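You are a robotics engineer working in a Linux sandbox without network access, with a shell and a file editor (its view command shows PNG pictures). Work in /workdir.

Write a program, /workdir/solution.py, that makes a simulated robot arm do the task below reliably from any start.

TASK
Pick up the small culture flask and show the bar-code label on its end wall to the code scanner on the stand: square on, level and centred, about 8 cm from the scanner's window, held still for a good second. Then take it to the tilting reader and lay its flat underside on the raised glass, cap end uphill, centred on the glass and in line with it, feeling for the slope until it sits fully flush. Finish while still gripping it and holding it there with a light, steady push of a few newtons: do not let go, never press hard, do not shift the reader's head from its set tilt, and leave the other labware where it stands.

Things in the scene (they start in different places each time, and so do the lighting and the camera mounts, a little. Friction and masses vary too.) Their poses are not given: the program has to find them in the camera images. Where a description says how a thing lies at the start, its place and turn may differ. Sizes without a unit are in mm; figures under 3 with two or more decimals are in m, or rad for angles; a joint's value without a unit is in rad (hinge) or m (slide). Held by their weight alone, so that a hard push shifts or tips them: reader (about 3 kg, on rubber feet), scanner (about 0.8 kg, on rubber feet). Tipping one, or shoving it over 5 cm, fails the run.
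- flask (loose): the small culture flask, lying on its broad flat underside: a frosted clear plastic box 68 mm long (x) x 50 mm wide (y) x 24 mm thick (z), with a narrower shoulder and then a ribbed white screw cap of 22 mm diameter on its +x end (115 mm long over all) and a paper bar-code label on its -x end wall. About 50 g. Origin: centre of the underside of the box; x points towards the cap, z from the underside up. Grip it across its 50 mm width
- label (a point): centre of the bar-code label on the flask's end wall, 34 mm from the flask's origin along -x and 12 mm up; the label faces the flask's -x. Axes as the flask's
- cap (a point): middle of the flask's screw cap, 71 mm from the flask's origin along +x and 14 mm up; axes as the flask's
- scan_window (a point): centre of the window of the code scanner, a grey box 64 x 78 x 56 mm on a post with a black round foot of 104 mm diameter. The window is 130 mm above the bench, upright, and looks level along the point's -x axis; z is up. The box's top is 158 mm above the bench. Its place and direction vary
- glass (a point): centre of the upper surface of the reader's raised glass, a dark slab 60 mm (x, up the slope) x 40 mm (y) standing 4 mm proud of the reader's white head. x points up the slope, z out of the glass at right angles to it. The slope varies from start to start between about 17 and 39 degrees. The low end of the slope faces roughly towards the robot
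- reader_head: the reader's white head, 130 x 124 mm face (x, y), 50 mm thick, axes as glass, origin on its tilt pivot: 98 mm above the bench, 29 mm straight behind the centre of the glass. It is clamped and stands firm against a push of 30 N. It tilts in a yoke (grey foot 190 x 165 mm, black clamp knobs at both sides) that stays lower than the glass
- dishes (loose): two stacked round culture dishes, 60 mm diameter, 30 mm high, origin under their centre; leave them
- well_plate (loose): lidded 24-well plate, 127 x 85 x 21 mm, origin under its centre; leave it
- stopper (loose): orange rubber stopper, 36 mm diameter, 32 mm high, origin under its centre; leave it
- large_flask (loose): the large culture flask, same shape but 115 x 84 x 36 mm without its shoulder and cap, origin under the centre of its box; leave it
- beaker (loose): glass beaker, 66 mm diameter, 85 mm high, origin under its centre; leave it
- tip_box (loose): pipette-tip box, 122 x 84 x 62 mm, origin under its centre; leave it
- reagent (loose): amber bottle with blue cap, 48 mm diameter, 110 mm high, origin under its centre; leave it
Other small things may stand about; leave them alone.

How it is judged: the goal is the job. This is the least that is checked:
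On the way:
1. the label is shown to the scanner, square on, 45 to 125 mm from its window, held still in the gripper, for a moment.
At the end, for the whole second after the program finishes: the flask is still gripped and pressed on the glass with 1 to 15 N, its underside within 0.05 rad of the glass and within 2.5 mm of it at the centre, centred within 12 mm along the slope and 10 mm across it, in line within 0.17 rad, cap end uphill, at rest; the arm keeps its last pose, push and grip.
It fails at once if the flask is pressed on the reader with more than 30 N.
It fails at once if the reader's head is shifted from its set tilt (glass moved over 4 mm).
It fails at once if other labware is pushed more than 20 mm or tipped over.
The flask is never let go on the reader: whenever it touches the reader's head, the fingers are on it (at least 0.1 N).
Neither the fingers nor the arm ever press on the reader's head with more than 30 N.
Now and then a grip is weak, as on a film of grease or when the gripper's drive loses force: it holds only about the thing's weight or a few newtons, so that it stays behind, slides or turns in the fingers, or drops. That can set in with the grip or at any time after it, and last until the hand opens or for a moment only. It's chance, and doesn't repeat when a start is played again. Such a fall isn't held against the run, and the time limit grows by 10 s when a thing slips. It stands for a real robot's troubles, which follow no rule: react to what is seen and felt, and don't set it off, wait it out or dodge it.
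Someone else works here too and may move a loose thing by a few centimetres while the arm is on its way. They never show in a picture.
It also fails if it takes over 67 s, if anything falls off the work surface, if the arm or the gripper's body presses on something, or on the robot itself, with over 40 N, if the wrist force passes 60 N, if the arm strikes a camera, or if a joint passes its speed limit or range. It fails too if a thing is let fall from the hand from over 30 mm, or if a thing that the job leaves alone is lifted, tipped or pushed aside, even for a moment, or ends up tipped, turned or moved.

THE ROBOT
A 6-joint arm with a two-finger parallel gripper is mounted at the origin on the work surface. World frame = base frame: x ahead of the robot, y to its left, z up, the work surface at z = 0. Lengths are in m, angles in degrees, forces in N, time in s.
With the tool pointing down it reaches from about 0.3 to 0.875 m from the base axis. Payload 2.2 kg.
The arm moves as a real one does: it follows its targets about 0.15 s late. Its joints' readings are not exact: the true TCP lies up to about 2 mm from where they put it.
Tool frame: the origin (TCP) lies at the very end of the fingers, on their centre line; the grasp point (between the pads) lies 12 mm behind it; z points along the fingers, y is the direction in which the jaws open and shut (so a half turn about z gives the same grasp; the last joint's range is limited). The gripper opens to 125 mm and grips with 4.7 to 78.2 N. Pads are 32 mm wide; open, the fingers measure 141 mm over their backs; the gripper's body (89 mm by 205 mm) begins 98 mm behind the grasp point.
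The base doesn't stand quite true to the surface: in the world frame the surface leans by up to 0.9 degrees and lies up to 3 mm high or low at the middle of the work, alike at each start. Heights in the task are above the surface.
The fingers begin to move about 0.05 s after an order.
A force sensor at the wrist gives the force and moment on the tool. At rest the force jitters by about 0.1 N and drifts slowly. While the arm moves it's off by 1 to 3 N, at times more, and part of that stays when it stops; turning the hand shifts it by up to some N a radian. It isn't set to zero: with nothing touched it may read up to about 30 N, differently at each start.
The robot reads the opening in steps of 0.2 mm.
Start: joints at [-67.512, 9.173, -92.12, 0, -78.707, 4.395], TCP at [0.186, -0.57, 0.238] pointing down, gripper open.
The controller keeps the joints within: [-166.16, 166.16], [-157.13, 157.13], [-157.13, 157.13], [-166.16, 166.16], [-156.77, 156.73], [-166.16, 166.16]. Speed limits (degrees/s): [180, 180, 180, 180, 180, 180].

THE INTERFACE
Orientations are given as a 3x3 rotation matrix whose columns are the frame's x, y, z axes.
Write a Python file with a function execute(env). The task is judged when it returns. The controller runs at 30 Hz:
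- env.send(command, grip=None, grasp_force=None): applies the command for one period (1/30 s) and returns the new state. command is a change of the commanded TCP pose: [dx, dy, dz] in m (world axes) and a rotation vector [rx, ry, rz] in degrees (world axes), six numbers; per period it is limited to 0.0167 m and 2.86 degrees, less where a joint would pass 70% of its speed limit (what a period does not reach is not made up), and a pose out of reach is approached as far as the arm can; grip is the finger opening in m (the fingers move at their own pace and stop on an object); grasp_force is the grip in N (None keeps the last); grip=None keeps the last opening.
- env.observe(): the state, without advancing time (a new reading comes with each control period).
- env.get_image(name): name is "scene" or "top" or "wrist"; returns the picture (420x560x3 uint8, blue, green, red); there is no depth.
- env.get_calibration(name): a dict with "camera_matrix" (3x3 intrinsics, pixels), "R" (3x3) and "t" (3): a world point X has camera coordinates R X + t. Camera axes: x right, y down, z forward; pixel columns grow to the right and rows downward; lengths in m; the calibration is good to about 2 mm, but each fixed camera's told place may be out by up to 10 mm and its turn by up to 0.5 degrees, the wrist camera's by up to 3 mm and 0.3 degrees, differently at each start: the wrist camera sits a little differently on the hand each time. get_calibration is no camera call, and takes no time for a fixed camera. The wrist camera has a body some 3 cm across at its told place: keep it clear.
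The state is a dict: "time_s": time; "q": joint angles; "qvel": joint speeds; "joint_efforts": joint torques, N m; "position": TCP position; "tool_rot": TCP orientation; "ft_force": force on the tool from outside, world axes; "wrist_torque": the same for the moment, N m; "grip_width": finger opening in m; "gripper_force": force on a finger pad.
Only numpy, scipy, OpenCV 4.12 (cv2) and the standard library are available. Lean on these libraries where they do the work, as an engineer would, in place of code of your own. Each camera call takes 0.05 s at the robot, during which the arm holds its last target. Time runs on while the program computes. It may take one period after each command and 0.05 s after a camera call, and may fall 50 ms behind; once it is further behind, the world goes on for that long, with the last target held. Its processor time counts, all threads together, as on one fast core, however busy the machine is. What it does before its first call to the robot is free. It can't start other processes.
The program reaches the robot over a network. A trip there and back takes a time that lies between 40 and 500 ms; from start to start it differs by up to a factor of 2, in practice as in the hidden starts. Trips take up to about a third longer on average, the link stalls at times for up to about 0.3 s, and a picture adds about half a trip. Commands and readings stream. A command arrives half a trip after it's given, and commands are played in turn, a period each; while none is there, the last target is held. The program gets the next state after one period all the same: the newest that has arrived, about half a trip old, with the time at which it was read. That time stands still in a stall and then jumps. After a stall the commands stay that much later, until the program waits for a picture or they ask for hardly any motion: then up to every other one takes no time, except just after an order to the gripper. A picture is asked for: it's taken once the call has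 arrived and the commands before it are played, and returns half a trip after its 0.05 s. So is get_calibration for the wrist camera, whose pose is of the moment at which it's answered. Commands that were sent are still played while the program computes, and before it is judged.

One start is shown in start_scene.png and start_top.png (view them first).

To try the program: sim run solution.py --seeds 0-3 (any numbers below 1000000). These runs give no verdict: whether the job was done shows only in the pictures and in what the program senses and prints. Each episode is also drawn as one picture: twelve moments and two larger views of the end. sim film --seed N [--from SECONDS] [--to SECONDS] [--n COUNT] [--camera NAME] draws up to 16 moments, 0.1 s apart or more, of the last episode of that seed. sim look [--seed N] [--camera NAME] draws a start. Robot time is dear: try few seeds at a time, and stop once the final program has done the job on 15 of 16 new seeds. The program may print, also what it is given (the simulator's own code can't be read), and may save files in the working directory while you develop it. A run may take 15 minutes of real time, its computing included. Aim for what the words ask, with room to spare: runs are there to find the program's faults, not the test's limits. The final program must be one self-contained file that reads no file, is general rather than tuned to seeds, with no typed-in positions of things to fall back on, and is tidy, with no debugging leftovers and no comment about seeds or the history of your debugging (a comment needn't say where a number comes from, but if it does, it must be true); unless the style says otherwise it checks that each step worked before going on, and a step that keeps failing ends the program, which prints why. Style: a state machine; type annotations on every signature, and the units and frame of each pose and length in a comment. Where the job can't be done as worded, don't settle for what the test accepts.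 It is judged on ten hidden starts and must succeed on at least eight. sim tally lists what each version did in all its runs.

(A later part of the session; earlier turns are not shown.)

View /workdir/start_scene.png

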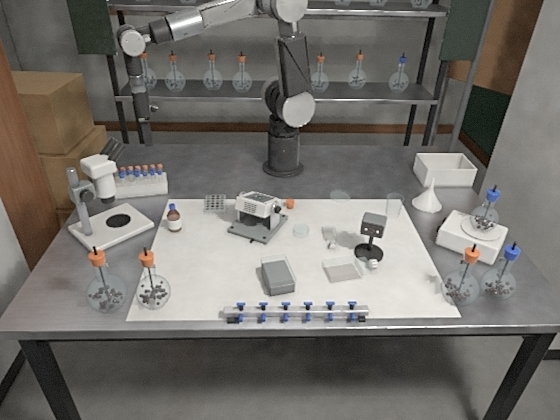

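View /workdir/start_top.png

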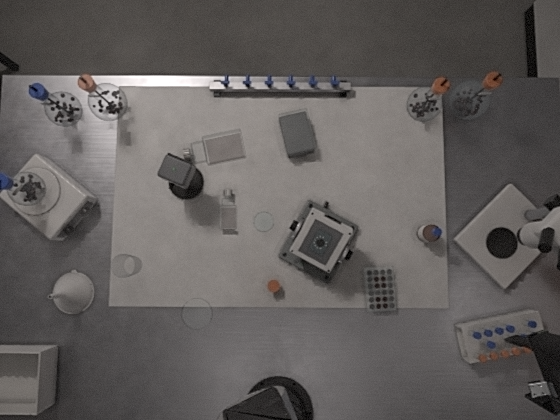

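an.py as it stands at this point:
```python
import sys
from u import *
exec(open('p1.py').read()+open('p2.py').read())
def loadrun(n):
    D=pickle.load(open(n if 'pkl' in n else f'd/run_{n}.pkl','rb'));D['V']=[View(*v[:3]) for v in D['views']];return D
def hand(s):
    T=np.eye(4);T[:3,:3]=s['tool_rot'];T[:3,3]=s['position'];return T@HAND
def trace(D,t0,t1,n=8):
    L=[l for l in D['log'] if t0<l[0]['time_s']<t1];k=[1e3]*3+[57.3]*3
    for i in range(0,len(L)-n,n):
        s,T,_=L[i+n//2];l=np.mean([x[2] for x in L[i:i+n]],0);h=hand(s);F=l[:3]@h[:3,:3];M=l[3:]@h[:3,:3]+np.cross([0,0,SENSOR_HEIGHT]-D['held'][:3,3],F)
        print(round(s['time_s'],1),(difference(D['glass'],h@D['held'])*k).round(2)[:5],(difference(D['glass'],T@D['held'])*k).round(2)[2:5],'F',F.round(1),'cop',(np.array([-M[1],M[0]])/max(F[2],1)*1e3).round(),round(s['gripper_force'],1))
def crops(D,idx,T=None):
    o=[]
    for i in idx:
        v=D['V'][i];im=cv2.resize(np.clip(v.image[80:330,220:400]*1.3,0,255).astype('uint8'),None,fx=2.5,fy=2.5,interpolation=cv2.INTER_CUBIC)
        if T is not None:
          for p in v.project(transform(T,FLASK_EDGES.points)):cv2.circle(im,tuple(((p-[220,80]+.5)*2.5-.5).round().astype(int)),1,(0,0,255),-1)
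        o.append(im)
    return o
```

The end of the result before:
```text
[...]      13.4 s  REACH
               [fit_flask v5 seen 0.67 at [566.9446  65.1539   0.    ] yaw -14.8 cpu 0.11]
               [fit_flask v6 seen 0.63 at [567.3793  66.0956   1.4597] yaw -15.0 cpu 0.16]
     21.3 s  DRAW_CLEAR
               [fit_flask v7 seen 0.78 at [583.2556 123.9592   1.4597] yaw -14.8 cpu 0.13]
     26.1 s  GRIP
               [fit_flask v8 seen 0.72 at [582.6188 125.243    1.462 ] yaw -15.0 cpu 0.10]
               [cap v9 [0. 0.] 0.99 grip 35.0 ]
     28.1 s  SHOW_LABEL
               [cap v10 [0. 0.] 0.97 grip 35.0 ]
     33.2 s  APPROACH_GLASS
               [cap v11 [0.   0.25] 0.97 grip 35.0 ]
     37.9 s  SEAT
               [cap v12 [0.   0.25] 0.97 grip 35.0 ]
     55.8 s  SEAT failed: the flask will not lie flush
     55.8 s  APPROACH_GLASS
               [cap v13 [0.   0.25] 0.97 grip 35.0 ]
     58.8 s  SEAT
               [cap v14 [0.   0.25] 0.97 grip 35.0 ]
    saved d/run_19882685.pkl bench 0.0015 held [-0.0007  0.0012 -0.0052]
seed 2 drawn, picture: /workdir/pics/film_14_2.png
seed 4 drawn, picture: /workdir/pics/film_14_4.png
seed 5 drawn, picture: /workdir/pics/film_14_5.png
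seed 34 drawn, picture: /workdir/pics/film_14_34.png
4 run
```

```bash
cd /workdir; python3 - <<'E'
from an import *
D=loadrun('19884695');trace(D,37,46,9);print();trace(D,61,67,9);print();D=loadrun('19882685');trace(D,41,56,9);print();D=loadrun('19892760');trace(D,48,60,9)
print([(round(s['time_s'],2),round(s['grip_width'],4),round(s['gripper_force'],1)) for s,_,_ in D['log'] if 25.6<s['time_s']<26.5])
E
```

View /workdir/pics/film_14_5.png

```text
37.2 [ 0.05  0.24  0.57  0.01 -0.01] [0.04 0.   0.  ] F [-0.1 -0.2  1.6] cop [21. 13.] 20.9
37.3 [ 0.1   0.22  0.38  0.01 -0.02] [0.46 0.   0.  ] F [-0.1 -0.3  2.1] cop [26. 13.] 20.9
37.8 [ 0.12  0.22  0.31  0.01 -0.02] [0.43 0.   0.  ] F [ 0.1 -0.2  1.6] cop [19.  6.] 20.9
38.1 [ 0.13  0.23  0.32  0.01 -0.02] [0.39 0.   0.  ] F [ 0.1 -0.2  1.3] cop [26. 20.] 20.9
38.4 [-0.05  0.25  0.32  0.03 -0.  ] [0.33 0.   0.  ] F [-0.   0.1  0.1] cop [ 26. -14.] 20.9
38.7 [-0.03  0.24  0.32  0.03 -0.01] [0.26 0.   0.  ] F [-0.  -0.   0.1] cop [5. 8.] 20.9
39.0 [-0.03  0.25  0.32  0.03 -0.01] [0.2 0.  0. ] F [-0. -0.  0.] cop [10.  5.] 20.9
39.2 [-0.02  0.27  0.34  0.03 -0.01] [0.13 0.   0.  ] F [0. 0. 0.] cop [2. 1.] 20.9
39.6 [-0.05  0.25  0.32  0.03 -0.  ] [0.07 0.   0.  ] F [-0.   0.   0.1] cop [9. 1.] 20.9
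39.9 [-0.04  0.26  0.32  0.03 -0.01] [0. 0. 0.] F [-0.1 -0.   0.9] cop [32. -2.] 20.9
40.2 [-0.01  0.28  0.22  0.01 -0.01] [-0.05  0.    0.  ] F [-0.1 -0.3  2.3] cop [11. 27.] 20.9
40.5 [-0.02  0.27  0.13  0.   -0.01] [-0.07  0.    0.  ] F [ 0.2 -0.1  2.3] cop [ 2. 12.] 20.9
40.8 [-0.02  0.26  0.09  0.   -0.01] [-0.11  0.    0.  ] F [ 0.4 -0.2  2.4] cop [-1. 21.] 20.9
41.1 [-0.05  0.27  0.05 -0.   -0.  ] [-0.14  0.    0.  ] F [ 0.4 -0.1  2.3] cop [ 2. 10.] 20.9
41.4 [-0.03  0.24 -0.08  0.01 -0.  ] [-0.18  0.    0.  ] F [ 0.1 -0.1  2.3] cop [-1. 24.] 20.9
41.7 [-0.04  0.27 -0.11  0.02 -0.  ] [-0.22  0.    0.  ] F [ 0.  -0.1  2.3] cop [ 5. 20.] 20.9
42.0 [-0.05  0.27 -0.15  0.02 -0.  ] [-0.25  0.    0.  ] F [ 0.1 -0.1  2.3] cop [ 0. 25.] 20.9
42.3 [ 0.01  0.27 -0.16  0.02 -0.01] [-0.29  0.    0.  ] F [-0.  -0.1  2.4] cop [ 6. 23.] 20.9
42.6 [-0.02  0.26 -0.2   0.02 -0.01] [-0.32  0.    0.  ] F [ 0.2 -0.   2.4] cop [-9. 12.] 20.9
42.9 [-0.02  0.26 -0.23  0.02 -0.01] [-0.36  0.    0.  ] F [ 0.1 -0.1  2.4] cop [-10.  19.] 20.9
43.2 [-0.01  0.25 -0.27  0.01 -0.01] [-0.4  0.   0. ] F [ 0.2 -0.2  2.3] cop [-6. 23.] 20.9
43.5 [ 0.01  0.25 -0.35  0.02 -0.01] [-0.43  0.    0.  ] F [0.  0.  2.3] cop [-4. 16.] 20.9
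43.8 [ 0.05  0.29 -0.37  0.03 -0.01] [-0.47  0.    0.  ] F [-0.   0.1  2.3] cop [-2. 11.] 20.9
44.1 [ 0.05  0.29 -0.39  0.03 -0.01] [-0.5  0.   0. ] F [0.  0.2 2.4] cop [-5.  4.] 20.9
44.4 [ 0.02  0.26 -0.44  0.02 -0.01] [-0.54  0.    0.  ] F [0.  0.2 2.2] cop [-3. 14.] 20.9
44.7 [ 0.03  0.26 -0.46  0.02 -0.01] [-0.58  0.    0.  ] F [0.1 0.2 2.3] cop [-6.  5.] 20.9
45.0 [ 0.02  0.26 -0.5   0.02 -0.01] [-0.61  0.    0.  ] F [0.1 0.3 2.3] cop [ 0. -3.] 20.9
45.3 [ 0.03  0.26 -0.52  0.02 -0.01] [-0.65  0.    0.  ] F [0.2 0.3 2.4] cop [-7.  3.] 20.9
45.6 [-0.    0.26 -0.55  0.01 -0.01] [-0.68  0.    0.  ] F [0.3 0.2 2.3] cop [-1.  8.] 20.9

61.2 [ 0.01  0.25  1.91  0.02 -0.01] [1.37 0.   0.  ] F [-0.1 -0.  -0.2] cop [35. -6.] 35.0
61.5 [-0.01  0.23  1.31  0.02 -0.01] [0.78 0.   0.  ] F [ 0.  -0.1 -0.2] cop [-6. 35.] 35.0
61.8 [-0.05  0.18  0.77  0.01 -0.  ] [0.21 0.   0.  ] F [-0.3 -0.3  2.5] cop [-43.  29.] 35.0
62.1 [-0.01  0.21  0.69 -0.   -0.  ] [0.59 0.1  0.1 ] F [-1.5 -0.6  7. ] cop [-20.  21.] 35.0
62.4 [0.18 0.29 0.61 0.11 0.1 ] [0.5  0.22 0.22] F [-1.3 -0.6  8.1] cop [-21.  23.] 35.0
62.7 [0.2  0.3  0.56 0.23 0.23] [0.5  0.36 0.3 ] F [-1.6 -0.5  9. ] cop [-8. 17.] 35.0
63.0 [0.2  0.3  0.52 0.37 0.28] [0.53 0.5  0.3 ] F [-1.4 -0.6  6.1] cop [-4. 27.] 35.0
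63.3 [1.07 0.76 0.73 0.59 0.22] [0.48 0.62 0.31] F [ 0.2 -0.2  0.2] cop [-51.  38.] 35.0
63.6 [0.2  0.27 0.56 0.64 0.29] [0.42 0.62 0.31] F [ 0.2 -0.1  0.2] cop [-43.  -7.] 35.0
63.9 [0.15 0.29 0.56 0.64 0.29] [0.35 0.62 0.31] F [ 0.4 -0.1  0.7] cop [-49. -15.] 35.0
64.2 [0.13 0.28 0.55 0.64 0.28] [0.28 0.62 0.31] F [ 0.4 -0.2  1.2] cop [-40. -18.] 35.0
64.5 [0.16 0.28 0.56 0.64 0.28] [0.22 0.62 0.31] F [ 0.5 -0.3  1.6] cop [-42. -27.] 35.0
64.8 [0.17 0.3  0.54 0.65 0.28] [0.18 0.62 0.31] F [ 0.  -0.2  2.8] cop [-18. -18.] 35.0
65.1 [0.18 0.28 0.5  0.63 0.29] [0.12 0.52 0.33] F [-0.7 -0.4  8. ] cop [ -3. -17.] 35.0
65.4 [0.19 0.29 0.43 0.6  0.3 ] [0.14 0.42 0.33] F [-1.3 -0.5 14.9] cop [ -0. -14.] 35.0
65.7 [0.27 0.29 0.42 0.53 0.3 ] [0.19 0.31 0.33] F [-2.3  0.  17.4] cop [ 1. -3.] 35.0
66.0 [0.26 0.29 0.42 0.47 0.3 ] [0.26 0.31 0.33] F [-2.2 -0.4 17. ] cop [ 2. 10.] 35.0
66.3 [0.27 0.31 0.44 0.46 0.3 ] [0.34 0.31 0.33] F [-2.  -0.3 16.4] cop [ 1. 11.] 35.0
66.6 [0.25 0.3  0.44 0.46 0.3 ] [0.41 0.31 0.33] F [-1.9 -0.3 16.1] cop [ 1. 12.] 35.0

41.2 [ 0.2  -0.08  1.85  0.03  0.1 ] [1.32 0.   0.  ] F [ 0.1  0.1 -0.1] cop [-41. -30.] 35.0
41.5 [ 0.23 -0.07  1.41  0.03  0.1 ] [0.86 0.   0.  ] F [0.1 0.1 0.1] cop [-44. -31.] 35.0
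41.8 [ 0.23 -0.07  0.97  0.03  0.1 ] [0.42 0.   0.  ] F [0.1 0.1 0. ] cop [-22. -28.] 35.0
42.1 [ 0.24 -0.06  0.52  0.03  0.1 ] [-0.02  0.    0.  ] F [0.2 0.1 0.1] cop [-42. -15.] 35.0
42.4 [ 0.29 -0.04  0.15  0.03  0.09] [-0.46  0.    0.  ] F [-0.4 -0.1  1.7] cop [14. 14.] 35.0
42.7 [ 0.3  -0.05  0.05  0.02  0.1 ] [-0.03  0.05 -0.08] F [-1.9 -0.5  6.5] cop [28. 21.] 35.0
43.0 [ 0.32 -0.04  0.02  0.06  0.03] [-0.09  0.18 -0.21] F [-1.8 -0.5  8.1] cop [21. 16.] 35.0
43.3 [ 0.33 -0.03 -0.03  0.19 -0.1 ] [-0.09  0.31 -0.3 ] F [-1.1 -0.7  7.3] cop [ 1. 18.] 35.0
43.6 [ 0.37 -0.02 -0.02  0.34 -0.22] [-0.1   0.45 -0.3 ] F [-0.9  0.1  5.8] cop [-22.  11.] 35.0
43.9 [ 0.35 -0.05 -0.03  0.49 -0.22] [-0.13  0.5  -0.23] F [-0.6  0.6  4.3] cop [-22. -20.] 35.0
44.0 [ 0.32 -0.08 -0.04  0.54 -0.19] [-0.19  0.43 -0.16] F [0.3 0.5 4.5] cop [-25. -23.] 35.0
44.5 [ 0.3  -0.07 -0.07  0.51 -0.11] [-0.25  0.34 -0.07] F [0.3 0.2 6.2] cop [ -5. -25.] 35.0
44.8 [ 0.33 -0.06 -0.09  0.41  0.01] [-0.27  0.25 -0.07] F [-1.4  0.4  9.2] cop [22.  4.] 35.0
45.0 [ 0.36 -0.06 -0.1   0.36  0.05] [-0.22  0.25 -0.13] F [-2.3  0.8 11.2] cop [26. 12.] 35.0
45.4 [ 0.41 -0.05 -0.08  0.34  0.03] [-0.18  0.25 -0.21] F [-2.5  0.9 10.6] cop [24. 12.] 35.0
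45.6 [ 0.68 -0.11 -0.04  0.3  -0.03] [-0.15  0.28 -0.3 ] F [-2.3  0.7  8.4] cop [23. 16.] 35.0
46.0 [ 0.76 -0.33 -0.05  0.3  -0.13] [-0.14  0.37 -0.37] F [-0.6  1.1  5.6] cop [-1. 15.] 35.0
46.3 [ 0.51 -0.45 -0.01  0.36 -0.27] [-0.18  0.46 -0.35] F [1.1 0.1 4.2] cop [-35.  20.] 35.0
46.6 [ 0.16 -0.24 -0.01  0.43 -0.26] [-0.24  0.55 -0.29] F [ 1.2 -0.5  4.2] cop [-43.   9.] 35.0
46.9 [-0.3   0.17 -0.05  0.57 -0.17] [-0.29  0.58 -0.22] F [ 0.6 -0.4  7.4] cop [-22. -19.] 35.0
47.2 [-0.29  0.17 -0.05  0.62 -0.13] [-0.27  0.51 -0.18] F [0.4 0.  9.8] cop [-10. -22.] 35.0
47.5 [-0.29  0.14 -0.06  0.61 -0.12] [-0.22  0.43 -0.18] F [ 0.1 -0.2  9.3] cop [ -9. -22.] 35.0
47.8 [-0.26  0.19 -0.06  0.59 -0.1 ] [-0.17  0.35 -0.18] F [-0.4  0.  10.5] cop [ -3. -20.] 35.0
48.1 [-0.2   0.2  -0.07  0.55 -0.08] [-0.12  0.27 -0.18] F [-1.2  0.9 11.2] cop [  1. -21.] 35.0
48.4 [-0.19  0.19 -0.09  0.47 -0.09] [-0.08  0.18 -0.18] F [-1.   0.7 10.5] cop [ -1. -12.] 35.0
48.7 [-0.19  0.2  -0.08  0.39 -0.09] [-0.01  0.15 -0.18] F [-0.8  0.3 10.2] cop [-2.  8.] 35.0
49.0 [-0.21  0.18 -0.07  0.36 -0.09] [ 0.06  0.15 -0.18] F [-0.6  0.3  9.4] cop [-2. 12.] 35.0
49.2 [-0.19  0.2  -0.06  0.36 -0.09] [ 0.13  0.18 -0.18] F [-0.4  0.2  9. ] cop [-4. 14.] 35.0
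49.6 [-0.2   0.17 -0.07  0.35 -0.09] [ 0.19  0.25 -0.18] F [-0.4  0.2  9. ] cop [-1. 13.] 35.0
49.9 [-0.22  0.18 -0.07  0.36 -0.09] [ 0.26  0.28 -0.18] F [0.1 0.1 7.7] cop [-4. 12.] 35.0
50.2 [-0.2   0.18 -0.05  0.37 -0.09] [ 0.28  0.3  -0.18] F [1.  0.  5.4] cop [-14.  15.] 35.0
50.5 [-0.56 -0.01 -0.01  0.35 -0.04] [ 0.27  0.35 -0.17] F [0.8 0.4 2.4] cop [-14.   5.] 35.0
50.8 [-0.67 -0.33  0.    0.34  0.  ] [ 0.23  0.35 -0.17] F [-0.2  0.3  1. ] cop [44. -8.] 35.0
51.1 [-0.28 -0.39  0.14  0.34 -0.01] [ 0.16  0.35 -0.17] F [ 0.1  0.2 -0. ] cop [-19. -53.] 35.0
51.4 [-0.1  -0.34  0.22  0.35 -0.02] [ 0.1   0.35 -0.17] F [ 0.1 -0.  -0. ] cop [-30.   1.] 35.0
51.6 [-0.06 -0.32  0.24  0.35 -0.03] [ 0.04  0.35 -0.17] F [ 0.1  0.  -0. ] cop [-25. -18.] 35.0
52.0 [ 0.23 -0.13  0.28  0.37 -0.06] [-0.    0.35 -0.17] F [ 0.1 -0.1 -0. ] cop [-40.  19.] 35.0
52.3 [ 0.3  -0.05  0.26  0.39 -0.08] [-0.07  0.35 -0.17] F [ 0.2 -0.1 -0.1] cop [-62.   9.] 35.0
52.6 [ 0.28 -0.01  0.15  0.39 -0.08] [-0.14  0.35 -0.17] F [ 0.1  0.  -0.1] cop [-39. -16.] 35.0
52.9 [ 0.24 -0.14 -0.01  0.37 -0.06] [-0.2   0.35 -0.17] F [0.1 0.  0.4] cop [-40. -10.] 35.0
53.2 [ 0.32 -0.12 -0.03  0.37 -0.07] [-0.27  0.35 -0.17] F [-0.2 -0.1  1.8] cop [-13.   8.] 35.0
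53.5 [ 0.34 -0.09 -0.03  0.37 -0.07] [-0.31  0.35 -0.17] F [-0.5 -0.4  3.3] cop [-5. 13.] 35.0
53.8 [ 0.35 -0.1  -0.05  0.37 -0.07] [-0.33  0.38 -0.17] F [-0.9 -0.7  4.9] cop [ 2. 14.] 35.0
54.0 [ 0.65  0.12 -0.07  0.41 -0.1 ] [-0.34  0.44 -0.17] F [-1.2 -0.6  5.7] cop [ 2. 15.] 35.0
54.4 [ 0.83  0.15 -0.08  0.46 -0.1 ] [-0.35  0.48 -0.17] F [-1.2 -0.2  6.4] cop [  1. -12.] 35.0
54.7 [ 0.85  0.17 -0.05  0.53 -0.11] [-0.35  0.48 -0.17] F [-0.5 -0.4  4.8] cop [ -4. -15.] 35.0
55.0 [ 0.84  0.18 -0.04  0.54 -0.12] [-0.35  0.48 -0.17] F [ 0.4 -0.4  5. ] cop [-15. -16.] 35.0
55.5 [ 0.81  0.2  -0.05  0.55 -0.13] [-0.35  0.48 -0.17] F [ 1.5 -0.6  5.8] cop [-22. -15.] 35.0
55.8 [ 0.8   0.21 -0.04  0.56 -0.13] [-0.35  0.48 -0.17] F [ 1.7 -0.6  6.1] cop [-21. -16.] 35.0

48.1 [ 0.83 -0.18  2.62  0.04 -0.27] [ 2.64 -0.   -0.36] F [-1.7  1.3  8. ] cop [16. 12.] 35.0
48.5 [ 0.95 -0.27  2.61  0.06 -0.4 ] [ 2.68  0.11 -0.37] F [-1.3  1.1  7.3] cop [ 2. 18.] 35.0
48.8 [ 0.96 -0.27  2.61  0.1  -0.45] [ 2.67  0.24 -0.37] F [-0.   0.4  5.4] cop [-16.  21.] 35.0
49.0 [ 0.14  0.08  2.59  0.25 -0.4 ] [ 2.62  0.37 -0.37] F [ 0.8 -0.5  3.6] cop [-7. 28.] 35.0
49.4 [-0.06  0.11  2.53  0.4  -0.38] [ 2.57  0.52 -0.37] F [ 0.8 -0.2  3.1] cop [-11.  23.] 35.0
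49.6 [-0.1   0.08  2.48  0.55 -0.37] [ 2.48  0.67 -0.37] F [0.6 0.1 3. ] cop [-4. 17.] 35.0
50.0 [-0.11  0.06  2.51  0.69 -0.36] [ 2.44  0.7  -0.37] F [0.2 0.4 4. ] cop [ -4. -11.] 35.0
50.2 [-0.09  0.07  2.51  0.71 -0.36] [ 2.44  0.7  -0.37] F [-0.3  0.5  4.9] cop [  2. -12.] 35.0
50.5 [-0.05  0.06  2.52  0.71 -0.37] [ 2.44  0.7  -0.37] F [-0.5  0.5  5.6] cop [ -1. -12.] 35.0
51.1 [-0.05  0.07  2.51  0.72 -0.37] [ 2.44  0.7  -0.37] F [-0.9  0.5  6.2] cop [  3. -12.] 35.0
51.4 [-0.05  0.06  2.51  0.72 -0.37] [ 2.44  0.7  -0.37] F [-1.1  0.5  6.4] cop [  5. -13.] 35.0
51.7 [-0.08  0.04  2.49  0.71 -0.37] [ 2.42  0.6  -0.37] F [-1.1  0.5  6.4] cop [  4. -14.] 35.0
52.0 [ 0.32 -0.38  2.45  0.63 -0.41] [ 2.39  0.5  -0.37] F [-1.6  0.9  7.6] cop [  4. -11.] 35.0
52.3 [ 0.45 -0.42  2.45  0.55 -0.43] [ 2.44  0.46 -0.37] F [-1.9  0.6 10.1] cop [-5.  3.] 35.0
52.6 [ 0.43 -0.4   2.45  0.53 -0.43] [ 2.52  0.46 -0.37] F [-1.8  0.4 10. ] cop [-5. 13.] 35.0
52.9 [ 0.42 -0.42  2.44  0.53 -0.43] [ 2.59  0.46 -0.37] F [-1.6  0.4  9.8] cop [-6. 14.] 35.0
53.2 [ 0.44 -0.41  2.47  0.53 -0.44] [ 2.65  0.51 -0.37] F [-1.5  0.5  9.7] cop [-7. 13.] 35.0
53.5 [ 0.47 -0.42  2.48  0.53 -0.44] [ 2.71  0.58 -0.37] F [-1.3  0.3  9.7] cop [-9. 16.] 35.0
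53.8 [ 0.52 -0.42  2.49  0.54 -0.44] [ 2.76  0.66 -0.37] F [-0.5 -0.3  8.9] cop [-14.  14.] 35.0
54.1 [ 0.45 -0.38  2.47  0.58 -0.44] [ 2.81  0.74 -0.37] F [ 0.7 -0.7  6.1] cop [-22.   4.] 35.0
54.4 [ 0.15 -0.24  2.51  0.69 -0.38] [ 2.77  0.74 -0.25] F [ 1.2 -0.8  5.1] cop [-17.  -8.] 35.0
54.7 [-0.03 -0.1   2.52  0.77 -0.31] [ 2.75  0.74 -0.19] F [ 1.1 -0.9  5.1] cop [ 1. -7.] 35.0
54.8 [-0.27 -0.01  2.53  0.77 -0.23] [ 2.75  0.74 -0.19] F [ 0.8 -0.5  3.5] cop [21. -8.] 35.0
55.3 [-0.35  0.02  2.56  0.74 -0.17] [ 2.75  0.74 -0.19] F [ 0.6 -0.5  2.8] cop [21. -8.] 35.0
55.8 [-0.32  0.06  2.6   0.74 -0.16] [ 2.75  0.74 -0.19] F [ 0.5 -0.5  2.3] cop [19. -7.] 35.0
56.1 [-0.34  0.04  2.59  0.74 -0.15] [ 2.74  0.74 -0.19] F [ 0.5 -0.5  2.1] cop [26. -5.] 35.0
56.4 [-0.33  0.06  2.61  0.74 -0.15] [ 2.7   0.74 -0.19] F [ 0.4 -0.6  2.2] cop [28. -0.] 35.0
56.7 [-0.32  0.06  2.6   0.74 -0.15] [ 2.67  0.74 -0.19] F [ 0.4 -0.6  2.4] cop [24. -3.] 35.0
57.0 [-0.31  0.09  2.61  0.74 -0.15] [ 2.62  0.74 -0.22] F [ 0.4 -0.6  2.5] cop [21. -4.] 35.0
57.3 [-0.34  0.06  2.6   0.74 -0.15] [ 2.58  0.74 -0.25] F [ 0.2 -0.4  2.4] cop [25. -5.] 35.0
57.6 [-0.19  0.    2.55  0.72 -0.18] [ 2.52  0.74 -0.29] F [-0.7  0.   2.8] cop [ 28. -12.] 35.0
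57.9 [ 0.33 -0.03  2.55  0.75 -0.31] [ 2.46  0.71 -0.34] F [-0.4  0.3  1.9] cop [ 26. -23.] 35.0
58.2 [ 0.48 -0.35  2.52  0.71 -0.36] [ 2.42  0.71 -0.34] F [-0.   0.2  2.3] cop [  8. -18.] 35.0
58.5 [ 0.35 -0.24  2.52  0.69 -0.37] [ 2.38  0.71 -0.34] F [ 0.4 -0.4  2.3] cop [  2. -26.] 35.0
58.8 [ 0.23 -0.12  2.52  0.69 -0.36] [ 2.34  0.68 -0.34] F [ 0.4 -0.7  2.7] cop [  3. -14.] 35.0
59.1 [ 0.08  0.11  2.53  0.7  -0.36] [ 2.3   0.65 -0.34] F [ 0.4 -0.7  2.6] cop [-2. -9.] 35.0
59.4 [ 0.    0.2   2.5   0.69 -0.35] [ 2.26  0.63 -0.34] F [-0.  -0.6  4.5] cop [  3. -17.] 35.0
59.7 [ 0.02  0.22  2.47  0.66 -0.34] [ 2.26  0.63 -0.34] F [-0.8 -0.5  7.2] cop [  7. -14.] 35.0
[(25.81, 0.0498, 35.0), (25.85, 0.0498, 35.0), (25.88, 0.0498, 35.0), (25.92, 0.0498, 35.0), (25.94, 0.0498, 35.0), (25.98, 0.05, 14.8), (26.02, 0.05, 5.6), (26.05, 0.05, 4.2), (26.08, 0.05, 4.0), (26.12, 0.0498, 3.9), (26.15, 0.0447, 0.0), (26.18, 0.0398, 0.0), (26.21, 0.0378, 0.0), (26.25, 0.0362, 0.0), (26.28, 0.0357, 0.0), (26.31, 0.0353, 0.0), (26.35, 0.0351, 0.0), (26.38, 0.0351, 0.0), (26.42, 0.0351, 0.0), (26.44, 0.0351, 0.0), (26.48, 0.0351, 0.0)]
```

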